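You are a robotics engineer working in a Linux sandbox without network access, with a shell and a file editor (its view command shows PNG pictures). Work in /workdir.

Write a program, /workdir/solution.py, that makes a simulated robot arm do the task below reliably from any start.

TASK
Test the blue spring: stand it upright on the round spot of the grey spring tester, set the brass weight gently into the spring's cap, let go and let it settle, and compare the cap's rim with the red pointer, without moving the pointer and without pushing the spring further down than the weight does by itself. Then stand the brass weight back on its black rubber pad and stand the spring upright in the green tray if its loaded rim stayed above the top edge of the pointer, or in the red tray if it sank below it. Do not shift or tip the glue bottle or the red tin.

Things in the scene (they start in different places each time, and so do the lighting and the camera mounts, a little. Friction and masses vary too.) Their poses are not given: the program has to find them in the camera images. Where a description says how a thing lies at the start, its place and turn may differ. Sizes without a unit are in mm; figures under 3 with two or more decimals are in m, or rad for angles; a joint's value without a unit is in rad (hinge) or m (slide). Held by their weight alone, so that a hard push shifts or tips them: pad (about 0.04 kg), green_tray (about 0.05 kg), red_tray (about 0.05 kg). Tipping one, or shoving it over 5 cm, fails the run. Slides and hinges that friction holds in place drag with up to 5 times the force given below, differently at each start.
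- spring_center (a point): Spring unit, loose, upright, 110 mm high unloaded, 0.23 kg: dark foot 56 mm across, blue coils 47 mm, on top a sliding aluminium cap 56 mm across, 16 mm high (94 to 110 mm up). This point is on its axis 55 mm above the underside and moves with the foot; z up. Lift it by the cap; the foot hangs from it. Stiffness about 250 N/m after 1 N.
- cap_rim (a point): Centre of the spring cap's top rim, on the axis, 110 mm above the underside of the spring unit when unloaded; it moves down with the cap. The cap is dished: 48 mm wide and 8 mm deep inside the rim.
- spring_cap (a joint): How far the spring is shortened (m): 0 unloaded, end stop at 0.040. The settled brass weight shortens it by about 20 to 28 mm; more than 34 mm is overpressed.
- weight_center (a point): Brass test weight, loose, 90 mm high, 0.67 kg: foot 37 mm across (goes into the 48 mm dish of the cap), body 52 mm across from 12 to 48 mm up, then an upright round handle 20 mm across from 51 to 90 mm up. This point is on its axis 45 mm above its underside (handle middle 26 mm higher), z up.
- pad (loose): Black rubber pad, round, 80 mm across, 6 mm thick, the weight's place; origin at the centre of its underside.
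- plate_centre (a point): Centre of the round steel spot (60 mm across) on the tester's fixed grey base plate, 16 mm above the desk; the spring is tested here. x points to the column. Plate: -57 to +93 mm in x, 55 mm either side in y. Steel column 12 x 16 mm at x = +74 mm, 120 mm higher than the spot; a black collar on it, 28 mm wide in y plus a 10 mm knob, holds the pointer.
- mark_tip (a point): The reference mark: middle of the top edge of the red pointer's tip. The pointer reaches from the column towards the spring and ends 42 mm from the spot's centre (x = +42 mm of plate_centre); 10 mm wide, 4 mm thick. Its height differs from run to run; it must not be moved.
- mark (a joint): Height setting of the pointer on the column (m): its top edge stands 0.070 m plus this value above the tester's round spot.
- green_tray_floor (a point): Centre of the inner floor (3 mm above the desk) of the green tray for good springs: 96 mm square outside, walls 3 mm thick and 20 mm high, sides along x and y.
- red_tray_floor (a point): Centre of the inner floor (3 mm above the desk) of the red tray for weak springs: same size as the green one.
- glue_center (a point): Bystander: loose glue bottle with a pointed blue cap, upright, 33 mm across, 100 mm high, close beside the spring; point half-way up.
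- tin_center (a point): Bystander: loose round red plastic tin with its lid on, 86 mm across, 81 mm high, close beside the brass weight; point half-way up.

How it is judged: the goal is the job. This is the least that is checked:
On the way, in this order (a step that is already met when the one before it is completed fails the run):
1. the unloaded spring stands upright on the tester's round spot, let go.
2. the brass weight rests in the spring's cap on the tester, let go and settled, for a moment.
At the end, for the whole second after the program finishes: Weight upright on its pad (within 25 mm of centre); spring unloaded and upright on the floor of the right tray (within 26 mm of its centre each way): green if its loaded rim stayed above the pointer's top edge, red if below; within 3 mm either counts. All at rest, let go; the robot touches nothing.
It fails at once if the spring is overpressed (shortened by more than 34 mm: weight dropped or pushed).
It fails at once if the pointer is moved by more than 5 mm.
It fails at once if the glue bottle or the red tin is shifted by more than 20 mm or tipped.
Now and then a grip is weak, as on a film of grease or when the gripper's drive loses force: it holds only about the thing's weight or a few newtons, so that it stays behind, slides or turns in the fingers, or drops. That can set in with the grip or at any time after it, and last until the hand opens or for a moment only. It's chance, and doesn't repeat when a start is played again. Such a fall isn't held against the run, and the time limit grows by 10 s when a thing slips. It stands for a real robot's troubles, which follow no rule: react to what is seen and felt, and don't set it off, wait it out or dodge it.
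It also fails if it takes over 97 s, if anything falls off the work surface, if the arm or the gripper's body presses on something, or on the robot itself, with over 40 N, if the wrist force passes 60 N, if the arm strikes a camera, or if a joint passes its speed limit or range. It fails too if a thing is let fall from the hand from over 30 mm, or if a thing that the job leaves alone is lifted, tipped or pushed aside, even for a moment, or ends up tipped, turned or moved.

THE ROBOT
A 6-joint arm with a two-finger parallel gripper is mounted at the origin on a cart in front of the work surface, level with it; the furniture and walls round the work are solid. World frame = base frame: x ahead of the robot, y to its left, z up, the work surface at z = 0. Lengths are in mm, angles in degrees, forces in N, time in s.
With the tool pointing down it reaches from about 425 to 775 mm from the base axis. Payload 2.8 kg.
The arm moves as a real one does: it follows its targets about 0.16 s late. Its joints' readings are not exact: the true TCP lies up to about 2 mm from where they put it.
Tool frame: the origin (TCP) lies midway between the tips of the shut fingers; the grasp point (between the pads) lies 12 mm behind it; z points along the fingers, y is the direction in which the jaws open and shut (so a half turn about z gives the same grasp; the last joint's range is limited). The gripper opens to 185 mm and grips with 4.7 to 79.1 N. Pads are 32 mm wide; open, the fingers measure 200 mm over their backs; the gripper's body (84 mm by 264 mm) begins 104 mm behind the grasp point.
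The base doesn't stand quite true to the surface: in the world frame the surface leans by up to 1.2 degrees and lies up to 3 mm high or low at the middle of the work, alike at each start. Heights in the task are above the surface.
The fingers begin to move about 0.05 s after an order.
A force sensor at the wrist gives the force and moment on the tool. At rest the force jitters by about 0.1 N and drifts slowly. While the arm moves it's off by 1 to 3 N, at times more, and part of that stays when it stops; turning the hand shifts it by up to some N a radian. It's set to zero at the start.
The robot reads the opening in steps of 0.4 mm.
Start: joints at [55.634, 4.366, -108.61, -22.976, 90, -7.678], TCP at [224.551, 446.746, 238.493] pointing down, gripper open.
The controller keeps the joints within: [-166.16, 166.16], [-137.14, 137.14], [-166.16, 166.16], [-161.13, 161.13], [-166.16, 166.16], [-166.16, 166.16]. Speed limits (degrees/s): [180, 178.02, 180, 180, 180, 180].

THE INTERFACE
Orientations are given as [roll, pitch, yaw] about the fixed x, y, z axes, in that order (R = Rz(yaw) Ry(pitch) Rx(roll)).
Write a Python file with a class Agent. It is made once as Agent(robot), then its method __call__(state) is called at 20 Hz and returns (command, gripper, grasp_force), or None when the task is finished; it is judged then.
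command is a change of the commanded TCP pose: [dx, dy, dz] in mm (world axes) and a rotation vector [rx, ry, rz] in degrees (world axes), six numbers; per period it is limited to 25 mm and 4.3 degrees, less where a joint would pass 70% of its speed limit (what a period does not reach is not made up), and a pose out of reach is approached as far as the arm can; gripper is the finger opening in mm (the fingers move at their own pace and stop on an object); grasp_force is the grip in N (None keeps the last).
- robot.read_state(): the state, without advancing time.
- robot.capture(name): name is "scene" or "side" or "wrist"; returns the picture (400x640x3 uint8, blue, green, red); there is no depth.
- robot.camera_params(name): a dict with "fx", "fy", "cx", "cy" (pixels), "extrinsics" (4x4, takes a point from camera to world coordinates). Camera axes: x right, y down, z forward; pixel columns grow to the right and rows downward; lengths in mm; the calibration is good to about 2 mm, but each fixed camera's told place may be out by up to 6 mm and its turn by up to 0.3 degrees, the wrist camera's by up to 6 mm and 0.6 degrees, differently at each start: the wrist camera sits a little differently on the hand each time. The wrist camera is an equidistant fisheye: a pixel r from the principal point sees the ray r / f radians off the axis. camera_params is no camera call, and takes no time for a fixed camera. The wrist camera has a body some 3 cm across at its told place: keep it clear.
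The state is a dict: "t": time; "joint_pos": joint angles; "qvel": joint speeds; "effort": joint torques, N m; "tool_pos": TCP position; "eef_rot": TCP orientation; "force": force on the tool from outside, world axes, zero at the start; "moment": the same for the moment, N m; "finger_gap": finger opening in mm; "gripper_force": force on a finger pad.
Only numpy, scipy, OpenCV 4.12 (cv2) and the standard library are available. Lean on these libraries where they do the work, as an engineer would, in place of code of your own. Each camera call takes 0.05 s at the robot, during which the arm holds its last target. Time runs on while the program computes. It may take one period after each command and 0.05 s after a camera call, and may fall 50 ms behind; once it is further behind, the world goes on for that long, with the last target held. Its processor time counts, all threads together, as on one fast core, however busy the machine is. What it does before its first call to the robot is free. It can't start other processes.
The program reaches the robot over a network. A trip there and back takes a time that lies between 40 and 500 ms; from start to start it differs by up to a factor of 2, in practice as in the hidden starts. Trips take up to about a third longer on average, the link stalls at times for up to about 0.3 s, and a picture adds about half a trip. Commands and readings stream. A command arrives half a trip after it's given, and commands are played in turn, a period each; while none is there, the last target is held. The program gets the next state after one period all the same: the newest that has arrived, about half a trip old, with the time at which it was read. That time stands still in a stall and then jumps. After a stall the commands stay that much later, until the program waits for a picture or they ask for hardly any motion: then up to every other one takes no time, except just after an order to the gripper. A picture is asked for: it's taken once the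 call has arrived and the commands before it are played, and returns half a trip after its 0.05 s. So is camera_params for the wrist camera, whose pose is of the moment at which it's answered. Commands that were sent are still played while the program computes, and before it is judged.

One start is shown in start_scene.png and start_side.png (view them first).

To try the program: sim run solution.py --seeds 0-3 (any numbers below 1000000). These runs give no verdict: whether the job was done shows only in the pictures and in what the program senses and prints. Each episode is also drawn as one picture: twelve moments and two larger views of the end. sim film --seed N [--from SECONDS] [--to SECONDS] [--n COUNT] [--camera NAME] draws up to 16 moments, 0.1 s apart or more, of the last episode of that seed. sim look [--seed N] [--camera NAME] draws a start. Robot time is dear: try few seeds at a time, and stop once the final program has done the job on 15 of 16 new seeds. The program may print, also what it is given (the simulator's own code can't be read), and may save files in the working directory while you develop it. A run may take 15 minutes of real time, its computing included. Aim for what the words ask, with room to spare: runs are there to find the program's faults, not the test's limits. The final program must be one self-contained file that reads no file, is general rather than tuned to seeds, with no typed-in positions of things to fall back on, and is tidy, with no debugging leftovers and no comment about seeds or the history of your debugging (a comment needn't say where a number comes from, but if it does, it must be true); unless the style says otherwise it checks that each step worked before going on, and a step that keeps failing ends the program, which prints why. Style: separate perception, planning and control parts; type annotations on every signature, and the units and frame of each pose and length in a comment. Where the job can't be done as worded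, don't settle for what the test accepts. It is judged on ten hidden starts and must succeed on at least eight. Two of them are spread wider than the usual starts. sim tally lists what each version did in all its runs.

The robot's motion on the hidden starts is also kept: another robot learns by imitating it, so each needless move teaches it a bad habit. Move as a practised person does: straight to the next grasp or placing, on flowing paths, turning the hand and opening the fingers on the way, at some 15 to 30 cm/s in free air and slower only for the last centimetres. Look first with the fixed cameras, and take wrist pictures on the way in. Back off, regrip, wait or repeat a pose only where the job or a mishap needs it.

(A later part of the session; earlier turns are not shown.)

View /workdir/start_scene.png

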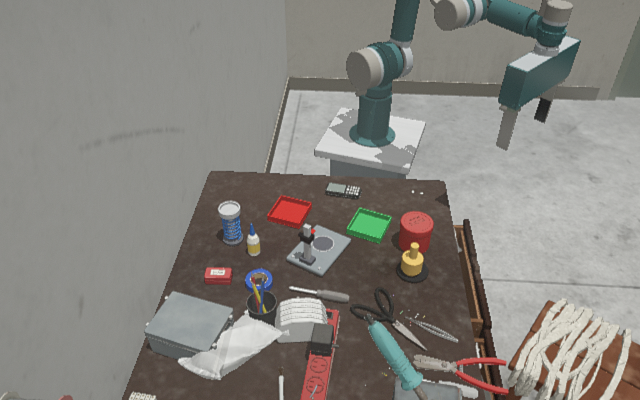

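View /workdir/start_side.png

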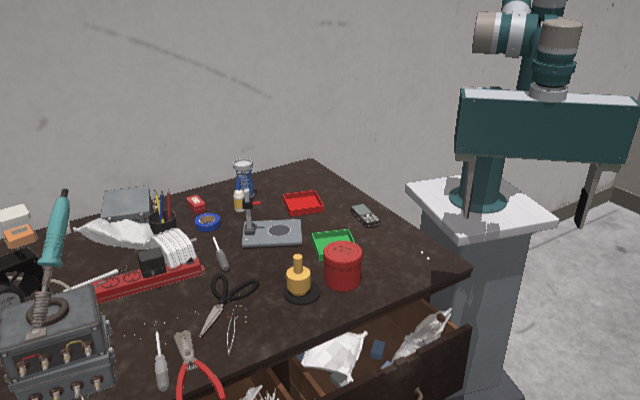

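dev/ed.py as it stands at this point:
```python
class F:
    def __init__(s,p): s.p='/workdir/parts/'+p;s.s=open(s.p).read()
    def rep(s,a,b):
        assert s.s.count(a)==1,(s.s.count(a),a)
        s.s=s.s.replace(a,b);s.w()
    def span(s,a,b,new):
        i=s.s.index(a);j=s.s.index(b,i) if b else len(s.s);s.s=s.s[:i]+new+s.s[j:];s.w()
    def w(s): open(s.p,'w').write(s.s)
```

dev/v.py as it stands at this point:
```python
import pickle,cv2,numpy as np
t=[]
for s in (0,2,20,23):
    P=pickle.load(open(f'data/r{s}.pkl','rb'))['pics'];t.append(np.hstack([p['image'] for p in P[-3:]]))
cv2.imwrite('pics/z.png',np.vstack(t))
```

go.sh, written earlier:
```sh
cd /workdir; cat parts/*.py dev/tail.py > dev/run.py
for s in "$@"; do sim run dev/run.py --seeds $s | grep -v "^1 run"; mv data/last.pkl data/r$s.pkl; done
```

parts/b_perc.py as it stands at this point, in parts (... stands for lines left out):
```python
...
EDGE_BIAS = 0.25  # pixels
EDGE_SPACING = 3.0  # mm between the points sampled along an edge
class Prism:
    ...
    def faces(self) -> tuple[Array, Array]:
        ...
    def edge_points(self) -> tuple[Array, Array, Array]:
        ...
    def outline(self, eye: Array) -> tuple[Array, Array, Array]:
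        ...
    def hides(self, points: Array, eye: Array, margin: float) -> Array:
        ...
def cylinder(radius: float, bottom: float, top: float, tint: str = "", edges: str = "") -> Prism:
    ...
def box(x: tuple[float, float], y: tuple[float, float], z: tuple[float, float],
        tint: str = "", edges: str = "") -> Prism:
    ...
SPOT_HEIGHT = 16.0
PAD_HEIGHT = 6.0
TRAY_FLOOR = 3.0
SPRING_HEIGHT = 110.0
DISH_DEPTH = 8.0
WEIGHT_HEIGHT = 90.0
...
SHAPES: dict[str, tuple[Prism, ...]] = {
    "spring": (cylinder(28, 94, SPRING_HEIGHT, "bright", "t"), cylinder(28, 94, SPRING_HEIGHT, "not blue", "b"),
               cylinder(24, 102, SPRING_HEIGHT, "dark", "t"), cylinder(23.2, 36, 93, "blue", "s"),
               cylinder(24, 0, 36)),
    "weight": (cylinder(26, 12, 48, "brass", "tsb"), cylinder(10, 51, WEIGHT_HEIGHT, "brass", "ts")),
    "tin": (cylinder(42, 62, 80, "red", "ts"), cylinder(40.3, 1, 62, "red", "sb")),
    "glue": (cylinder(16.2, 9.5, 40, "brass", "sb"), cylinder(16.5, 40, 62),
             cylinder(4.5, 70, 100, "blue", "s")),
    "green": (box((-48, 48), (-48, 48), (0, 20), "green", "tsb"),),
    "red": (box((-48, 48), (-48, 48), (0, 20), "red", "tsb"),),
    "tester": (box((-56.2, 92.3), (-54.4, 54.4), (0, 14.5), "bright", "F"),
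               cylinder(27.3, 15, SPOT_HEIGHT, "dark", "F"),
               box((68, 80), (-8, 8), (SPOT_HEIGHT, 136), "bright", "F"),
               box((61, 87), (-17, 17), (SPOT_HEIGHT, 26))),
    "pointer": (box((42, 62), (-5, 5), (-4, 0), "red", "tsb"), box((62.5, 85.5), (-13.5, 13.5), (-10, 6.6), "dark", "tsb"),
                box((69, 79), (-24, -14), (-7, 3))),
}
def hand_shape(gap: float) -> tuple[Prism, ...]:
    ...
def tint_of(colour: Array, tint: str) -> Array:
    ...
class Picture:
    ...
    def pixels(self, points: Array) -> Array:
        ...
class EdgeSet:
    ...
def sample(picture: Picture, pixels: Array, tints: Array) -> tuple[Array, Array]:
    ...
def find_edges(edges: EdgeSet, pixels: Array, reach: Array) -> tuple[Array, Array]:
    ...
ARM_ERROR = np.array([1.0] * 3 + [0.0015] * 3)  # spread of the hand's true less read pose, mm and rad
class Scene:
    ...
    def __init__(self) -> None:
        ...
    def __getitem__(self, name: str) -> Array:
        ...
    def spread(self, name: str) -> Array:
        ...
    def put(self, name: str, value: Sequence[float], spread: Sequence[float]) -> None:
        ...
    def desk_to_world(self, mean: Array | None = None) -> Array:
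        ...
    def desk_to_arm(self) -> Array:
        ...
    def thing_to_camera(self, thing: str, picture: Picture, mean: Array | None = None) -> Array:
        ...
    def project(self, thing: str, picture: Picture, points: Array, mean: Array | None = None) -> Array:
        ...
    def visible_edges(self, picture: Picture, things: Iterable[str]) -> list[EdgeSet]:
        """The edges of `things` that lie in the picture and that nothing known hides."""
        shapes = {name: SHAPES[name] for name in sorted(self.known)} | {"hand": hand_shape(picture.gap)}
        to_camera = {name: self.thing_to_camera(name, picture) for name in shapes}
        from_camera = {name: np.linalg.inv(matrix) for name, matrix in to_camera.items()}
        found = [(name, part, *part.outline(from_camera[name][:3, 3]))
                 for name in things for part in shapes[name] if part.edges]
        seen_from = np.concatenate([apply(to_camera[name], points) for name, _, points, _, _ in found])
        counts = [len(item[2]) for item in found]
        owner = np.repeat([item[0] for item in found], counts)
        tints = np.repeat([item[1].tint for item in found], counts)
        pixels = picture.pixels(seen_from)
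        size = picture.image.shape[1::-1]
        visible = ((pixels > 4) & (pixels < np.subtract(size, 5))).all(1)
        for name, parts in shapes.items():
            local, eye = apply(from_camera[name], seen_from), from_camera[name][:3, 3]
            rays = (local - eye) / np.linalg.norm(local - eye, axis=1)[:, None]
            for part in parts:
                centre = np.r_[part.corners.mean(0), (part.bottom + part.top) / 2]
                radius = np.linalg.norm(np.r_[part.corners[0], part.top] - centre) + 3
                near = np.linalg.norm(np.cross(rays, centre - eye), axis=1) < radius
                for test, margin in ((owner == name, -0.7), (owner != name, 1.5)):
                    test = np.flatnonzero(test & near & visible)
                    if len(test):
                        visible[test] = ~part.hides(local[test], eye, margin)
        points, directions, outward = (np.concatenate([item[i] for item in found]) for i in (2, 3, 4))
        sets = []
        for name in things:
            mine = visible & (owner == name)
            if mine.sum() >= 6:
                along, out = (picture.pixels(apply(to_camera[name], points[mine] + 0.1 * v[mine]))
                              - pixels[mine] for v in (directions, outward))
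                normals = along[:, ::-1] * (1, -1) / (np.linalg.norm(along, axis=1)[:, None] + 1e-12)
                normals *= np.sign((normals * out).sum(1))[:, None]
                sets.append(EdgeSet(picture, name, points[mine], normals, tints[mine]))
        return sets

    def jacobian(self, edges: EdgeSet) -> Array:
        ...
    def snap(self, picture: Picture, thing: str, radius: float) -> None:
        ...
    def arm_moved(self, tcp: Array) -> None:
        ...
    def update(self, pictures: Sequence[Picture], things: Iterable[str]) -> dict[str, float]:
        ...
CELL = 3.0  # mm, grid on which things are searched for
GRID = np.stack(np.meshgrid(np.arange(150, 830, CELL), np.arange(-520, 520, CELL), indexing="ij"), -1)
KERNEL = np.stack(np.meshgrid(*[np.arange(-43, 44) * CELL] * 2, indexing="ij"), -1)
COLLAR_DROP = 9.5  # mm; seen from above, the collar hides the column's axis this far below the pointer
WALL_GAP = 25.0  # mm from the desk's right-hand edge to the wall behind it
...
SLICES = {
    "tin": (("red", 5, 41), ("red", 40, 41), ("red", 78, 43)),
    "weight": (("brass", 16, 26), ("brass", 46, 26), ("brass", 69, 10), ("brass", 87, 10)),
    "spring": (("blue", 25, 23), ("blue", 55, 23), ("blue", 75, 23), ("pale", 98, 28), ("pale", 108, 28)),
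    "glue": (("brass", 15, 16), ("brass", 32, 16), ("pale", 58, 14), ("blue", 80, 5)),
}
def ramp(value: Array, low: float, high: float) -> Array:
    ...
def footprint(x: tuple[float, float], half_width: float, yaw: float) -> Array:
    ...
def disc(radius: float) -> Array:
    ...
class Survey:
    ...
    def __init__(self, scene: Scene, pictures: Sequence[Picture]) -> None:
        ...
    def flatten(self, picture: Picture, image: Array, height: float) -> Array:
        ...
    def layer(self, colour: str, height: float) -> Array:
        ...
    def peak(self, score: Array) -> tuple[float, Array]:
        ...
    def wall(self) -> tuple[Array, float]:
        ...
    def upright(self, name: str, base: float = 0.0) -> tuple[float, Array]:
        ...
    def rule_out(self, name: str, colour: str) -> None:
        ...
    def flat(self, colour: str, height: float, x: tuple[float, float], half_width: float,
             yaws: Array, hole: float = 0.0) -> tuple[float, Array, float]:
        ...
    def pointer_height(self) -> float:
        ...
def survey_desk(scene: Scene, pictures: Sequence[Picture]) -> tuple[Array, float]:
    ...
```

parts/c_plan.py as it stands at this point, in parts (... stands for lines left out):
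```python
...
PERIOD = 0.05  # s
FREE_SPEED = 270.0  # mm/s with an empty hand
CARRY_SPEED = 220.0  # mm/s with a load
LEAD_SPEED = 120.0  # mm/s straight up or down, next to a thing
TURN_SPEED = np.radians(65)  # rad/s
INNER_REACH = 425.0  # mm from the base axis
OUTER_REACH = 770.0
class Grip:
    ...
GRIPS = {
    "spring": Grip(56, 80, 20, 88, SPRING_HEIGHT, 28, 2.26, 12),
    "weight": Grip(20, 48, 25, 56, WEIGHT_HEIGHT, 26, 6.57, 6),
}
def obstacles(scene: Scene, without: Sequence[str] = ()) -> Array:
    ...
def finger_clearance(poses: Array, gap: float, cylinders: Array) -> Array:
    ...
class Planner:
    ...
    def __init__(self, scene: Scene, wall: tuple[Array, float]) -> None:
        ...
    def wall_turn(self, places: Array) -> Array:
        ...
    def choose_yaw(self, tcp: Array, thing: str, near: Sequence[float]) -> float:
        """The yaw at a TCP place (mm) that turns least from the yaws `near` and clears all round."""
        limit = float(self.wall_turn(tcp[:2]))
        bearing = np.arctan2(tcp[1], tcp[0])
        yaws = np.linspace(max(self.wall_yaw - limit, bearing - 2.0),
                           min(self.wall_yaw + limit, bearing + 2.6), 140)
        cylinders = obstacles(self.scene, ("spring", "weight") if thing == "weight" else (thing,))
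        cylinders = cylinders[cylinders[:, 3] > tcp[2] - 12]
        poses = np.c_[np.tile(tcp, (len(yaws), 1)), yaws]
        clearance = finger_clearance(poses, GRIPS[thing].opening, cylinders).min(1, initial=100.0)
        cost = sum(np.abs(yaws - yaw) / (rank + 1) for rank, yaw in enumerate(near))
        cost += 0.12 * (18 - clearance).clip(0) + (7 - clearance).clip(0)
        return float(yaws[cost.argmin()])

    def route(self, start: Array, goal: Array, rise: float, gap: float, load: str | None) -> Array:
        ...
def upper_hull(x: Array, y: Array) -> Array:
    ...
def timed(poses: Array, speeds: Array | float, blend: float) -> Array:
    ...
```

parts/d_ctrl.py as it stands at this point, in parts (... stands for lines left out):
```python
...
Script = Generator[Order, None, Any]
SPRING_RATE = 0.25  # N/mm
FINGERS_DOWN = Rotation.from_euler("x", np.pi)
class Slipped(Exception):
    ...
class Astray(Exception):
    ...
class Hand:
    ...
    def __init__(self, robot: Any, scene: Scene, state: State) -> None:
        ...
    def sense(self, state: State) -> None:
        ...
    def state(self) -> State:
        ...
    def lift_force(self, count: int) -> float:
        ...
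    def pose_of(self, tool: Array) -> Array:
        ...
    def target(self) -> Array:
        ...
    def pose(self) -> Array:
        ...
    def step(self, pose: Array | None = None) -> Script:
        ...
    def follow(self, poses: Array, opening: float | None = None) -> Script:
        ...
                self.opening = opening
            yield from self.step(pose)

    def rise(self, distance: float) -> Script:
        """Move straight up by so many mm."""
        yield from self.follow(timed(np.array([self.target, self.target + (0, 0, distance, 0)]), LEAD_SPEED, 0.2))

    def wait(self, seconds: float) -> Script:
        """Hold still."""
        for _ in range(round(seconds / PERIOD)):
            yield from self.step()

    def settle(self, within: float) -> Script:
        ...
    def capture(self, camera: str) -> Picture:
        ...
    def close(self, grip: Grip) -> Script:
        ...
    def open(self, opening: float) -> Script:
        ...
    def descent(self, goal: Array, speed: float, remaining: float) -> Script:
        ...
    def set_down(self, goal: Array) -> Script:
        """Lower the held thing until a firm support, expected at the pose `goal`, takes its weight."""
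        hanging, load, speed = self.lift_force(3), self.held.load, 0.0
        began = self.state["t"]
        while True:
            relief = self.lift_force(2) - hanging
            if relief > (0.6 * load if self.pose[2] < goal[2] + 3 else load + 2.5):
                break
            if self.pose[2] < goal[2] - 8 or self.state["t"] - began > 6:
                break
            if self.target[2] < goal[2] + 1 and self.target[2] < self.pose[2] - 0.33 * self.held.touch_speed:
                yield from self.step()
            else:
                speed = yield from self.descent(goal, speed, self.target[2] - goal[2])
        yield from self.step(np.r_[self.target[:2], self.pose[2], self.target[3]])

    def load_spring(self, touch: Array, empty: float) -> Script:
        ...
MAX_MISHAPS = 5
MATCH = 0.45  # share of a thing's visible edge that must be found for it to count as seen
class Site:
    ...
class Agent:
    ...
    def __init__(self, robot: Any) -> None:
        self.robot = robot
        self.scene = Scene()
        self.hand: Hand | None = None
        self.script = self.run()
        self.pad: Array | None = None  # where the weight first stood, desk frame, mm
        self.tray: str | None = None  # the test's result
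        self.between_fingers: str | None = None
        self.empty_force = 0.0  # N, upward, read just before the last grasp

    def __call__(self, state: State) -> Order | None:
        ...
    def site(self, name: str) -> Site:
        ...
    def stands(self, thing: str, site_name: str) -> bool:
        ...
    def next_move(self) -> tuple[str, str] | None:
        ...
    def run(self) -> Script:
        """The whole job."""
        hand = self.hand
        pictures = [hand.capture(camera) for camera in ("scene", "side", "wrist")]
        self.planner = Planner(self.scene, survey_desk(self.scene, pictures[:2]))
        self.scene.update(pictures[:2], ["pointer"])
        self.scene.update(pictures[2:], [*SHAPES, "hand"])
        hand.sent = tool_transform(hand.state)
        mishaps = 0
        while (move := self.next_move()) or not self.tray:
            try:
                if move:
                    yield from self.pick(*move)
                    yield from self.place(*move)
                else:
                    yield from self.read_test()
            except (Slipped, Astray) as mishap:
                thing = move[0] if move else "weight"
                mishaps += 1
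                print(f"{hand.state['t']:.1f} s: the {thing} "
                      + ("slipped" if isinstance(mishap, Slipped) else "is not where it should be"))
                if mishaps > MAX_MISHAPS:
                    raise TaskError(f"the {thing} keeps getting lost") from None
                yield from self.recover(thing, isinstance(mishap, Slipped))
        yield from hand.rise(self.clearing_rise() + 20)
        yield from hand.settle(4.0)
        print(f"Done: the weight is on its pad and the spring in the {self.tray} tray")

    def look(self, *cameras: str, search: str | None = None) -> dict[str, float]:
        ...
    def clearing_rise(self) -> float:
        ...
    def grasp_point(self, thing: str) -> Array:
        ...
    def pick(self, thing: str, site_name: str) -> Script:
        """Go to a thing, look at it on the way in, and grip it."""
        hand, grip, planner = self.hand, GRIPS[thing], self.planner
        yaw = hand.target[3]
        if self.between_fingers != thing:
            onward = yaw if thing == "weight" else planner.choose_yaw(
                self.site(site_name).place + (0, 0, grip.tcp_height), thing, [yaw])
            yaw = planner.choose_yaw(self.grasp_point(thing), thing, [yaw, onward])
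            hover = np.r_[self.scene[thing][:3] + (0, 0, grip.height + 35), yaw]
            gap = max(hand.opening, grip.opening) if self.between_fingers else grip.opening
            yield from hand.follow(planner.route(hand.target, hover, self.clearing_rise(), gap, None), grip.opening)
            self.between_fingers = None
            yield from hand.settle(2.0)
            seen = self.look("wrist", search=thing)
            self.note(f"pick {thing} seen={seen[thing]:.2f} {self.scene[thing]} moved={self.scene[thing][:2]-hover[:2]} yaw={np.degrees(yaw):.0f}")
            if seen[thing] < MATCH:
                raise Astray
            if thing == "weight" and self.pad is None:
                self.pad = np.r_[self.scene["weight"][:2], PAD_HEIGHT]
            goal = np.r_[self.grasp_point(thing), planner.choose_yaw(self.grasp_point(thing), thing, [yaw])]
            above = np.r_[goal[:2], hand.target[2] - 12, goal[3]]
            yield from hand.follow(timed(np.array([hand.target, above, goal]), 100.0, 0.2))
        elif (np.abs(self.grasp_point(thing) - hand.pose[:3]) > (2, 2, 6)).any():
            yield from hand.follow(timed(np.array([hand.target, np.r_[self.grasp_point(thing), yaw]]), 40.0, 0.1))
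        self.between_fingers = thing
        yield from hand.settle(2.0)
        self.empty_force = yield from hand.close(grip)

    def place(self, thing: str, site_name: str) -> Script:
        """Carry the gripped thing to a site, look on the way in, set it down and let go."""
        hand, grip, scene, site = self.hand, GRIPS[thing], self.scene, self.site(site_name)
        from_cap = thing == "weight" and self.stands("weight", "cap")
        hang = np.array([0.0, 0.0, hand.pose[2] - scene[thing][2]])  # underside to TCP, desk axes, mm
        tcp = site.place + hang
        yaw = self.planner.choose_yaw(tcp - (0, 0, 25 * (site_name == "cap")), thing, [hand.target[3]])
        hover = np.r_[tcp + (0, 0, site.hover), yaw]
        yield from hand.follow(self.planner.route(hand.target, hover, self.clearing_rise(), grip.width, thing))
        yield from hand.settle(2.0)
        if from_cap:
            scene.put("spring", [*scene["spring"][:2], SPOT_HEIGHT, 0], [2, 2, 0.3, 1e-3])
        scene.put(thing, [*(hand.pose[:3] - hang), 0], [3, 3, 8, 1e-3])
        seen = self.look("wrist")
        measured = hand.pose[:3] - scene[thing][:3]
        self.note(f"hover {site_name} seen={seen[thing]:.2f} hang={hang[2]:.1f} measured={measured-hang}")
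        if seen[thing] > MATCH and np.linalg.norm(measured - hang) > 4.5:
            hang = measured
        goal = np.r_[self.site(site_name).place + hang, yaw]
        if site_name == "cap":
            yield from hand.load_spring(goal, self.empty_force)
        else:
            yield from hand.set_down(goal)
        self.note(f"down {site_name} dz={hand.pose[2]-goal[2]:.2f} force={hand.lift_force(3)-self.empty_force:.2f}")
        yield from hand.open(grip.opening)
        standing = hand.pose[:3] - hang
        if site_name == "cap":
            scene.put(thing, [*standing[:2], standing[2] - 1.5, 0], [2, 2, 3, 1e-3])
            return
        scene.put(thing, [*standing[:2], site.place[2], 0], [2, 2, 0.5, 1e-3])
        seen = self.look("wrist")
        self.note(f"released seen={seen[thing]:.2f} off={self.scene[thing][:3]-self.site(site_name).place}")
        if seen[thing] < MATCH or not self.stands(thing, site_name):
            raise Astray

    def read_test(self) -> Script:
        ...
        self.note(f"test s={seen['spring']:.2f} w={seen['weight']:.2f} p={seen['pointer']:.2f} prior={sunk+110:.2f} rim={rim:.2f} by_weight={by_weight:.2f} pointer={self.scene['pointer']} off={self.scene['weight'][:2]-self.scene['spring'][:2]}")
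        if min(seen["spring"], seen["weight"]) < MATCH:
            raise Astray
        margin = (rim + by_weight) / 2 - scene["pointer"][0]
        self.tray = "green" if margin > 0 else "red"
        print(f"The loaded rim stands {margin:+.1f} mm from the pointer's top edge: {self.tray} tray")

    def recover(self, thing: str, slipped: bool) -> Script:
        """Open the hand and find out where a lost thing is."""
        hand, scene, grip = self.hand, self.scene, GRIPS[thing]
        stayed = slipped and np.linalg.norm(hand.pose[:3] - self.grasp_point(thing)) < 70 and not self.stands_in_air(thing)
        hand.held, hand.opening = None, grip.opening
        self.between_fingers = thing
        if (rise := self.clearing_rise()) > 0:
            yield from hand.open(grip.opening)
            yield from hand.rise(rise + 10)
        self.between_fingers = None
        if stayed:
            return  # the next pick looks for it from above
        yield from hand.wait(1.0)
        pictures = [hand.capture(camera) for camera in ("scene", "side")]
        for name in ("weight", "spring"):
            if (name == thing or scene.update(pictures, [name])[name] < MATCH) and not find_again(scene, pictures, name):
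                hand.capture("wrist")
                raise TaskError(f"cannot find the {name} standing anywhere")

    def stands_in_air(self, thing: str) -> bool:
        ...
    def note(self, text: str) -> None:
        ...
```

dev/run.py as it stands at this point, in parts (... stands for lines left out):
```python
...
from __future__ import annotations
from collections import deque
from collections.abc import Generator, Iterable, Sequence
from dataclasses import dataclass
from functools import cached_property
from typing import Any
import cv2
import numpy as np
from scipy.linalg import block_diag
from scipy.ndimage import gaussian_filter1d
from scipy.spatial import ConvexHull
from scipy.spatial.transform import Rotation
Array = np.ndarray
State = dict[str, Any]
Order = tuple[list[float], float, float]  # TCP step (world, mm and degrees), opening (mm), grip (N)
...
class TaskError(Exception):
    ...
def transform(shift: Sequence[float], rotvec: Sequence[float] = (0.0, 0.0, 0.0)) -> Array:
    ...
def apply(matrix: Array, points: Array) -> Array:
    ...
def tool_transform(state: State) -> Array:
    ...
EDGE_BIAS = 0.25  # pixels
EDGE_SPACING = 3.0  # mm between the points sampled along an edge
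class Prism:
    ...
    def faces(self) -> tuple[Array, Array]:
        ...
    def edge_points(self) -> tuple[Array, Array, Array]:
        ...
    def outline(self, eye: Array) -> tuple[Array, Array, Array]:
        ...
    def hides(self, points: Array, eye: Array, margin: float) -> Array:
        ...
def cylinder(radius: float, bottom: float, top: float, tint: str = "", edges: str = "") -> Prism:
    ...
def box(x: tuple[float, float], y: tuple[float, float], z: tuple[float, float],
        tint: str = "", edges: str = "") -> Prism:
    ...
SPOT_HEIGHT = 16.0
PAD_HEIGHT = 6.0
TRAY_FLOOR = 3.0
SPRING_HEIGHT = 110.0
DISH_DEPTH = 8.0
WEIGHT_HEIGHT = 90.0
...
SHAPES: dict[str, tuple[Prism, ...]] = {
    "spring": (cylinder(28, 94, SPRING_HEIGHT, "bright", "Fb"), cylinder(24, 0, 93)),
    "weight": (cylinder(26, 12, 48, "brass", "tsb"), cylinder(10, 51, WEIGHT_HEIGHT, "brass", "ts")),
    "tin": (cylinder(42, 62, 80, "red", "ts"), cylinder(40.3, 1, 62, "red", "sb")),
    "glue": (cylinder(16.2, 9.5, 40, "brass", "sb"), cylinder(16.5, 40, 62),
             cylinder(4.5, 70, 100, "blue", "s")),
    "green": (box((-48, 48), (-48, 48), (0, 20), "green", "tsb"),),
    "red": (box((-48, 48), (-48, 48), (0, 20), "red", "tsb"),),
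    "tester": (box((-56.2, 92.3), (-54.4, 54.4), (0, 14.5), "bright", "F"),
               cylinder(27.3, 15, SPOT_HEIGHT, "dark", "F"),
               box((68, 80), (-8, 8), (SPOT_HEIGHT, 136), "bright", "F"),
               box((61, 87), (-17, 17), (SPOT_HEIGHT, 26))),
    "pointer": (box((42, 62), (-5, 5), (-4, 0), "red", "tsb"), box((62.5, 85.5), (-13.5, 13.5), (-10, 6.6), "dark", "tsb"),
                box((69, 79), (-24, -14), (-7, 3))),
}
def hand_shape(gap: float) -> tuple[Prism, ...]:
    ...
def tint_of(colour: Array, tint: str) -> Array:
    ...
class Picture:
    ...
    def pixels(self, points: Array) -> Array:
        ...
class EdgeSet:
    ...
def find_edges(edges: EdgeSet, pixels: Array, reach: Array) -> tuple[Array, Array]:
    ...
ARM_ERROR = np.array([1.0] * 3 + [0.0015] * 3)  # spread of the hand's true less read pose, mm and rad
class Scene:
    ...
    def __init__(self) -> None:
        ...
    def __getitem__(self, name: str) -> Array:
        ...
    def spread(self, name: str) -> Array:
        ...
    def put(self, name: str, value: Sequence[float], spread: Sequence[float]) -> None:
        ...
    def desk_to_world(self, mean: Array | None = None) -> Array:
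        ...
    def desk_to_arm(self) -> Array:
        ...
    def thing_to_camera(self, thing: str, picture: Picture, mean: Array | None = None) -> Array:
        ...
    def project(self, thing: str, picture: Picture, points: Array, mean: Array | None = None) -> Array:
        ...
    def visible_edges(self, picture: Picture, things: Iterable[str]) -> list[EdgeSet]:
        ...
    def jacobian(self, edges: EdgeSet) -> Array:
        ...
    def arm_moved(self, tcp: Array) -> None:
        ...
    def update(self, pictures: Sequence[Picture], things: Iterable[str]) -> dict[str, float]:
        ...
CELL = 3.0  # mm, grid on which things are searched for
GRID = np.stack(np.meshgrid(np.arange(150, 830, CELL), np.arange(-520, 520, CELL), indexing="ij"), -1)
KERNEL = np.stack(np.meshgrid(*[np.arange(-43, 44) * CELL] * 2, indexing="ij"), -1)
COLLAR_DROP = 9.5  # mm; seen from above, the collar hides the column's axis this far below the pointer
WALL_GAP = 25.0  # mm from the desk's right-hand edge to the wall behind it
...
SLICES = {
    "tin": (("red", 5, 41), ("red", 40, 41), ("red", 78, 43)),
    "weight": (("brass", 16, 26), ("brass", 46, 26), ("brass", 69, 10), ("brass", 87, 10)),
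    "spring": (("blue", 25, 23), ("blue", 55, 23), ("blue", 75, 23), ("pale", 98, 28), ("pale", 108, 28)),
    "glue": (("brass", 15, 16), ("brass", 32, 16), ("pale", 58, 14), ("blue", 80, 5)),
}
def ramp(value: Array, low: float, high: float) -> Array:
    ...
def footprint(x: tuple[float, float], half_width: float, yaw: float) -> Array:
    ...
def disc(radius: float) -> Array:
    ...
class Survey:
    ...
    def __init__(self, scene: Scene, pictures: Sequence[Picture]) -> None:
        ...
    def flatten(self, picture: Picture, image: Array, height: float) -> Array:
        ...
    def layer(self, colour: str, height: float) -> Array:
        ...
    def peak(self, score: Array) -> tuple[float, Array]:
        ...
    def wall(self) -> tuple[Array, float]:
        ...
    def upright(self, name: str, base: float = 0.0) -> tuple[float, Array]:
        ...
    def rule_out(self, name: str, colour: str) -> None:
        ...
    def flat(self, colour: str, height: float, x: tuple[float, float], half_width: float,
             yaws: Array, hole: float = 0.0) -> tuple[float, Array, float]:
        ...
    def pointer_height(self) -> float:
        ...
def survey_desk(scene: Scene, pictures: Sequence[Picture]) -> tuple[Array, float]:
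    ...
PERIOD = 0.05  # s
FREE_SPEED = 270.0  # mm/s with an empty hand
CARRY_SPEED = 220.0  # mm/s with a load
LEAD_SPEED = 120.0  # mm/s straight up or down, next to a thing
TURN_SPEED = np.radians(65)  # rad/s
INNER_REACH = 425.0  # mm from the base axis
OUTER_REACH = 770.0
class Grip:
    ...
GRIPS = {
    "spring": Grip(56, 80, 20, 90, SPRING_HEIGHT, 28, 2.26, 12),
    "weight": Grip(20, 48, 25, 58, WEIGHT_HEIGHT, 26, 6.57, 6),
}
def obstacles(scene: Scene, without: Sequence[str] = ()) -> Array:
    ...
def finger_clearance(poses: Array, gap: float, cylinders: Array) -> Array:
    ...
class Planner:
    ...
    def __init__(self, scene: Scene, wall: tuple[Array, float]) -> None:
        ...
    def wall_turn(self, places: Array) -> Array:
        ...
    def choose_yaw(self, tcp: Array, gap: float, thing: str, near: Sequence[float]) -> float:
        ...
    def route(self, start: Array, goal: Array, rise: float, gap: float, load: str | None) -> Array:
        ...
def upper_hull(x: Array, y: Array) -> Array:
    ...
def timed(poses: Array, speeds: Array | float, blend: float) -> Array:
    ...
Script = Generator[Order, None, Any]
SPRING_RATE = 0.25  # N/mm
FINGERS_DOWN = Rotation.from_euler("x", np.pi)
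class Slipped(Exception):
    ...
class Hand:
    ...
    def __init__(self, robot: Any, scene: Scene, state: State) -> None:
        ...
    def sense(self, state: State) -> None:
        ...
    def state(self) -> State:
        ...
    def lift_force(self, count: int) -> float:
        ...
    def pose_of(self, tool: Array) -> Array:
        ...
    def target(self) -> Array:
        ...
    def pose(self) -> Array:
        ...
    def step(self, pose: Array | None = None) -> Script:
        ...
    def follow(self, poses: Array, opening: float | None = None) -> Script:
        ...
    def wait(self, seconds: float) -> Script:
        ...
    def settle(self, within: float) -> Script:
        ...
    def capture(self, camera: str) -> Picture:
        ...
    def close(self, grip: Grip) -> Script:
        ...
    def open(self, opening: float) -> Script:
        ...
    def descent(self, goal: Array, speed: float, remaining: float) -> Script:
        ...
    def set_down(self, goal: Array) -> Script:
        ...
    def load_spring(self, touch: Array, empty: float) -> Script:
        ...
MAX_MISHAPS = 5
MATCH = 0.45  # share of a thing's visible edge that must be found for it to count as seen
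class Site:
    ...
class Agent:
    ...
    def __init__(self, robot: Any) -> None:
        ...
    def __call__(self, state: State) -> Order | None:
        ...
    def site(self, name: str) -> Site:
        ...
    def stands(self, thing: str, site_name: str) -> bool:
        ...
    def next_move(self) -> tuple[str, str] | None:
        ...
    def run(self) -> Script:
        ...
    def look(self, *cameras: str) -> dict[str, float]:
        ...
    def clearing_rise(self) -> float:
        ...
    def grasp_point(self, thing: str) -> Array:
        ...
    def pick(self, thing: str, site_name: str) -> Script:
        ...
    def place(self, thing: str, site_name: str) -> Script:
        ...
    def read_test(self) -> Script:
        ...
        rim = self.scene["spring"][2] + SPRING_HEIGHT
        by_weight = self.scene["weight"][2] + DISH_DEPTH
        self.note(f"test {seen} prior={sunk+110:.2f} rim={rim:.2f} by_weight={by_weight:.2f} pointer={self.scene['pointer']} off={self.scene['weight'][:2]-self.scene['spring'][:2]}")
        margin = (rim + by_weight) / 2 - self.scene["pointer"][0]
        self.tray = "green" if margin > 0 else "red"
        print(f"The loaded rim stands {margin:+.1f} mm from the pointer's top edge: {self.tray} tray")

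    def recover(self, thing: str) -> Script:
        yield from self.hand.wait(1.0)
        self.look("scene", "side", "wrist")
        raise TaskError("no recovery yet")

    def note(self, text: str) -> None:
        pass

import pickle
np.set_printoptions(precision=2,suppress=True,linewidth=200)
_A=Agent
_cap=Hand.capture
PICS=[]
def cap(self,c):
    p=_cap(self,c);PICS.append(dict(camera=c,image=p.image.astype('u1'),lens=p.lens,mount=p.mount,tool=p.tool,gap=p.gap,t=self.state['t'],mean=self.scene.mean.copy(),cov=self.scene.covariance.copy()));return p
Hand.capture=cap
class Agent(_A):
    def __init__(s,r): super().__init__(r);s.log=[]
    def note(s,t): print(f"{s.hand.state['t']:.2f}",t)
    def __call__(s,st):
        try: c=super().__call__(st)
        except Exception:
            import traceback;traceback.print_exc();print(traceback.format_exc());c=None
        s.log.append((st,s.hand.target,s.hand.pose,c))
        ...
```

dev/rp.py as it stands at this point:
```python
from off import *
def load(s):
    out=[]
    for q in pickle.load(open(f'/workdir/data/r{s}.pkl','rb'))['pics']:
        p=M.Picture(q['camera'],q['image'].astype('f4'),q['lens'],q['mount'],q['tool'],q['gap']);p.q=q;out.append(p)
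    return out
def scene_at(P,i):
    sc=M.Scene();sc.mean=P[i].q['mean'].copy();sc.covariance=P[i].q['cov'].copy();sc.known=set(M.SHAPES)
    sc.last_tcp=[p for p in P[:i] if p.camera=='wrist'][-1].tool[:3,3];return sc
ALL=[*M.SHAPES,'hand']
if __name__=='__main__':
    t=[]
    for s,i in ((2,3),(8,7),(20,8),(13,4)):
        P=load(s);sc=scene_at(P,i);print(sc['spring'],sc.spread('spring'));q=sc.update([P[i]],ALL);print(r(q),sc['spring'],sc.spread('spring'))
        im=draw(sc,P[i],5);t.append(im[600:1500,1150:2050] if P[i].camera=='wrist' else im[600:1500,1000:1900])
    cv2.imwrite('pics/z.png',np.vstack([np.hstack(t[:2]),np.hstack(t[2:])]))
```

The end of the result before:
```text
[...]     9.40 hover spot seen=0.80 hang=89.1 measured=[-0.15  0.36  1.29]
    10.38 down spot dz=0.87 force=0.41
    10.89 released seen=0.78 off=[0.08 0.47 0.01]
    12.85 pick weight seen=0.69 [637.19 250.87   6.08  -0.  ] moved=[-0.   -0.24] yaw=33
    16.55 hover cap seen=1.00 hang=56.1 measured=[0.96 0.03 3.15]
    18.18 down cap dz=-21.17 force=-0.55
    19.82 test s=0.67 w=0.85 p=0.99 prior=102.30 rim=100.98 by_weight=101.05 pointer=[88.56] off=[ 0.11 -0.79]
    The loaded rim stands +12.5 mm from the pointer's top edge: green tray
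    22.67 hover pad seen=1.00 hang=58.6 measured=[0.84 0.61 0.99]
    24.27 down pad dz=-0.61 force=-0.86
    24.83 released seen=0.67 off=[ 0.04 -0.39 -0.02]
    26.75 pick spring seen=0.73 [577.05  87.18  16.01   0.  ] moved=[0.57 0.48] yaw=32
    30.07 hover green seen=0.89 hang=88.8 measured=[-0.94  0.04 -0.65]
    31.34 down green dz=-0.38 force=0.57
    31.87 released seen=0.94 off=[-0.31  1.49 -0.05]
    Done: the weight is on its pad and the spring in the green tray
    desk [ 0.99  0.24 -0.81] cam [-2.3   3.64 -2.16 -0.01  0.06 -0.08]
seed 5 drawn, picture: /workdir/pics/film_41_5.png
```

```bash
cd /workdir/dev; python3 - <<'E'
from ed import F
f=F('b_perc.py')
f.rep('''                        visible[test] = ~part.hides(local[test], eye, margin)
''','''                        visible[test] = ~part.hides(local[test], eye, margin)
                test = np.flatnonzero((owner == name) & (tints == part.tint) & near & visible)
                if len(test):  # an edge with the same colour behind it does not show
                    visible[test] = ~part.hides(local[test], local[test] + 300 * rays[test], -0.7)
''')
f=F('c_plan.py')
f.rep("bearing + 2.6","bearing + 2.5")
f=F('d_ctrl.py')
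f.rep("        self.empty_force = 0.0  # N","        self.gripped_at: Array | None = None  # TCP place (desk frame, mm), until the site is reached\n        self.empty_force = 0.0  # N")
f.rep("        self.empty_force = yield from","        self.gripped_at = hand.pose[:3]\n        self.empty_force = yield from")
f.rep("        if from_cap:\n","        self.gripped_at = None\n        if from_cap:\n")
f.rep("self.recover(thing, isinstance(mishap, Slipped))","self.recover(thing)")
f.span("    def recover(","    def note(",'''    def recover(self, thing: str) -> Script:
        """Open the hand, get clear of a lost thing and find out where it is."""
        hand, scene = self.hand, self.scene
        stayed = self.gripped_at is not None and np.linalg.norm(hand.pose[:3] - self.gripped_at) < 75
        hand.held, hand.opening, self.gripped_at = None, GRIPS[thing].opening, None
        yield from hand.stop_sinking()
        if self.between_fingers and (rise := self.clearing_rise()) > 0:
            yield from hand.rise(rise + 10)
        self.between_fingers = None
        if stayed:
            return  # the next pick looks for it from above
        yield from hand.wait(1.0)
        pictures = [hand.capture(camera) for camera in ("scene", "side")]
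        for name in ("weight", "spring"):
            if (name == thing or scene.update(pictures, [name])[name] < MATCH) and not find_again(scene, pictures, name):
                hand.capture("wrist")
                raise TaskError(f"cannot find the {name} standing anywhere")

''')
f.rep('''    def wait(self''','''    def stop_sinking(self) -> Script:
        """Take back the part of a descent that the arm has not made yet."""
        height = self.pose[2]
        while self.target[2] < height - 0.5:
            yield from self.step(self.target + (0, 0, min(height - self.target[2], 10.0), 0))

    def wait(self''')
f.rep("        yield from self.step(np.r_[self.target[:2], self.pose[2], self.target[3]])\n","        yield from self.stop_sinking()\n")
E
cat >> tail.py <<'E'

import os,json
DROP=json.load(open('/workdir/dev/drop.json')) if os.path.exists('/workdir/dev/drop.json') else None
if DROP:
    _B=Agent
    class Agent(_B):
        n=0;was=False;k=0;fired=-1
        def __call__(s,st):
            c=super().__call__(st)
            held=s.hand.held is not None
            if held and not s.was: s.n+=1;s.k=0
            s.was=held;s.k+=1
            if c and s.n==DROP[0] and held and DROP[1]<=s.k<DROP[1]+5:
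                if s.k==DROP[1]: print('FORCED DROP',st['t'],s.hand.pose)
                return c[0],s.hand.held.width+3,c[2]
            return c
E
for a in "6 2 20" "7 2 28" "9 3 36" "10 1 22" "11 4 24" "12 3 28"; do set -- $a; echo "[$2,$3]" > drop.json; bash go.sh $1 | grep -vE "hover|down|released|desk|peaks|printed"; done; rm drop.json
cat > v.py <<'E'
import pickle,cv2,numpy as np,sys
t=[]
for s in sys.argv[1:]:
    P=pickle.load(open(f'/workdir/data/r{s}.pkl','rb'))['pics'];i=[i for i,p in enumerate(P) if p['camera']=='scene'][-1];t.append(np.hstack([p['image'][60:360] for p in P[i:i+3]]))
cv2.imwrite('/workdir/pics/z.png',np.vstack(t))
E
python3 v.py 6 7 9 10 11 12
```

View /workdir/pics/z.png

```text
seed 6: ran (17.52 s, 0.93 s of it while the program computed)
    3.58 pick spring seen=0.83 [621.94 296.97  -0.03  -0.  ] moved=[-1.16 -1.46] yaw=64
    11.45 pick weight seen=1.00 [ 457.15 -229.77    5.99   -0.  ] moved=[-1.14 -0.39] yaw=30
    FORCED DROP 14.0417 [ 461.33 -206.15  114.9     0.51]
    14.5 s: the weight slipped
    find weight 0.6586503982543945 2.0 0.3597560975609756 [ 641.45 -209.52    5.85    0.  ]
    Stopped: cannot find the weight standing anywhere
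seed 6 drawn, picture: /workdir/pics/film_42_6.png
seed 7: ran (18.05 s, 0.97 s of it while the program computed)
    3.70 pick spring seen=0.83 [653.56 279.97   0.    -0.  ] moved=[-0.87 -1.99] yaw=62
    11.73 pick weight seen=1.00 [ 629.8  -263.58    6.     -0.  ] moved=[-1.12 -0.31] yaw=82
    FORCED DROP 14.6417 [ 597.81 -196.75  175.54    1.44]
    15.1 s: the weight slipped
    find weight 0.5138550996780396 2.0 0.3283582089552239 [558.6  -85.52   3.45   0.  ]
    Stopped: cannot find the weight standing anywhere
seed 7 drawn, picture: /workdir/pics/film_43_7.png
seed 9: ran (38.07 s, 1.36 s of it while the program computed)
    3.03 pick spring seen=0.83 [539.67 252.64  -0.03  -0.  ] moved=[-1.99 -2.27] yaw=63
    10.53 pick weight seen=1.00 [ 623.75 -278.01    6.      0.  ] moved=[-0.42 -0.04] yaw=90
    17.29 test s=0.75 w=0.99 p=0.93 prior=101.96 rim=100.73 by_weight=101.05 pointer=[108.99] off=[0.58 0.6 ]
    The loaded rim stands -8.1 mm from the pointer's top edge: red tray
    FORCED DROP 19.525 [ 613.4  -241.83  125.45    1.58]
    20.2 s: the weight slipped
    find weight 0.8270102143287659 2.0 0.9444444444444444 [ 609.87 -264.92    4.19   -0.  ]
    23.33 pick weight seen=1.00 [ 610.51 -264.9     4.28   -0.  ] moved=[ 0.6  -0.13] yaw=91
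    30.17 pick spring seen=0.75 [578.38 -91.51  16.12  -0.  ] moved=[ 0.11 -0.19] yaw=42
    Done: the weight is on its pad and the spring in the red tray
seed 9 drawn, picture: /workdir/pics/film_44_9.png
seed 10: ran (40.3 s, 1.65 s of it while the program computed)
    4.68 pick spring seen=0.83 [ 586.15 -139.36   -0.01    0.  ] moved=[-2.37 -3.9 ] yaw=62
    FORCED DROP 7.275 [592.1  -78.07 137.66   0.82]
    7.8 s: the spring slipped
    find spring 0.5204460620880127 16.0 0.7953216374269005 [587.39 -17.11  16.15  -0.  ]
    10.46 pick spring seen=0.79 [587.96 -18.    16.11   0.  ] moved=[ 0.57 -0.89] yaw=23
    17.19 pick weight seen=0.98 [559.03 269.06   5.98   0.  ] moved=[ 0.32 -0.26] yaw=23
    24.70 test s=0.68 w=0.99 p=0.99 prior=101.29 rim=100.85 by_weight=100.12 pointer=[102.59] off=[-0.19 -0.87]
    The loaded rim stands -2.1 mm from the pointer's top edge: red tray
    32.36 pick spring seen=0.73 [594.13  24.97  15.94  -0.  ] moved=[ 0.21 -0.61] yaw=23
    Done: the weight is on its pad and the spring in the red tray
seed 10 drawn, picture: /workdir/pics/film_45_10.png
seed 11: ran (33.22 s, 1.32 s of it while the program computed)
    3.00 pick spring seen=0.74 [431.92 235.42  -0.04   0.  ] moved=[-3.23  1.12] yaw=62
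    11.20 pick weight seen=1.00 [ 534.86 -304.87    5.99   -0.  ] moved=[-0.81 -0.41] yaw=89
    18.51 test s=0.78 w=1.00 p=0.87 prior=100.95 rim=100.61 by_weight=99.40 pointer=[90.43] off=[0.81 0.95]
    The loaded rim stands +9.6 mm from the pointer's top edge: green tray
    25.84 pick spring seen=0.76 [562.91 -90.39  16.    -0.  ] moved=[-0.12  0.31] yaw=124
    FORCED DROP 28.4333 [485.52 -44.9  139.28   2.15]
    29.1 s: the spring slipped
    find spring 0.7313520312309265 2.0 0.7357723577235772 [457.87 -26.09   3.57  -0.  ]
    Done: the weight is on its pad and the spring in the green tray
seed 11 drawn, picture: /workdir/pics/film_46_11.png
seed 12: ran (24.23 s, 1.14 s of it while the program computed)
    3.48 pick spring seen=0.83 [617.91 232.91   0.02   0.  ] moved=[-0.8 -1.4] yaw=63
    10.85 pick weight seen=1.00 [ 578.42 -234.59    6.      0.  ] moved=[-0.41 -0.02] yaw=52
    17.77 test s=0.69 w=0.96 p=1.00 prior=101.85 rim=100.75 by_weight=100.37 pointer=[97.31] off=[0.02 0.61]
    The loaded rim stands +3.3 mm from the pointer's top edge: green tray
    FORCED DROP 19.6667 [ 558.38 -164.21  178.06    0.9 ]
    20.2 s: the weight slipped
    find weight 0.8007265329360962 2.0 0.3333333333333333 [556.91 -43.61  -3.92   0.  ]
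    Stopped: cannot find the weight standing anywhere
seed 12 drawn, picture: /workdir/pics/film_47_12.png
Traceback (most recent call last):
  File "/workdir/dev/v.py", line 5, in <module>
    cv2.imwrite('/workdir/pics/z.png',np.vstack(t))
                                      ~~~~~~~~~^^^
ValueError: all the input array dimensions except for the concatenation axis must match exactly, but along dimension 1, the array at index 0 has size 1920 and the array at index 4 has size 1280
```

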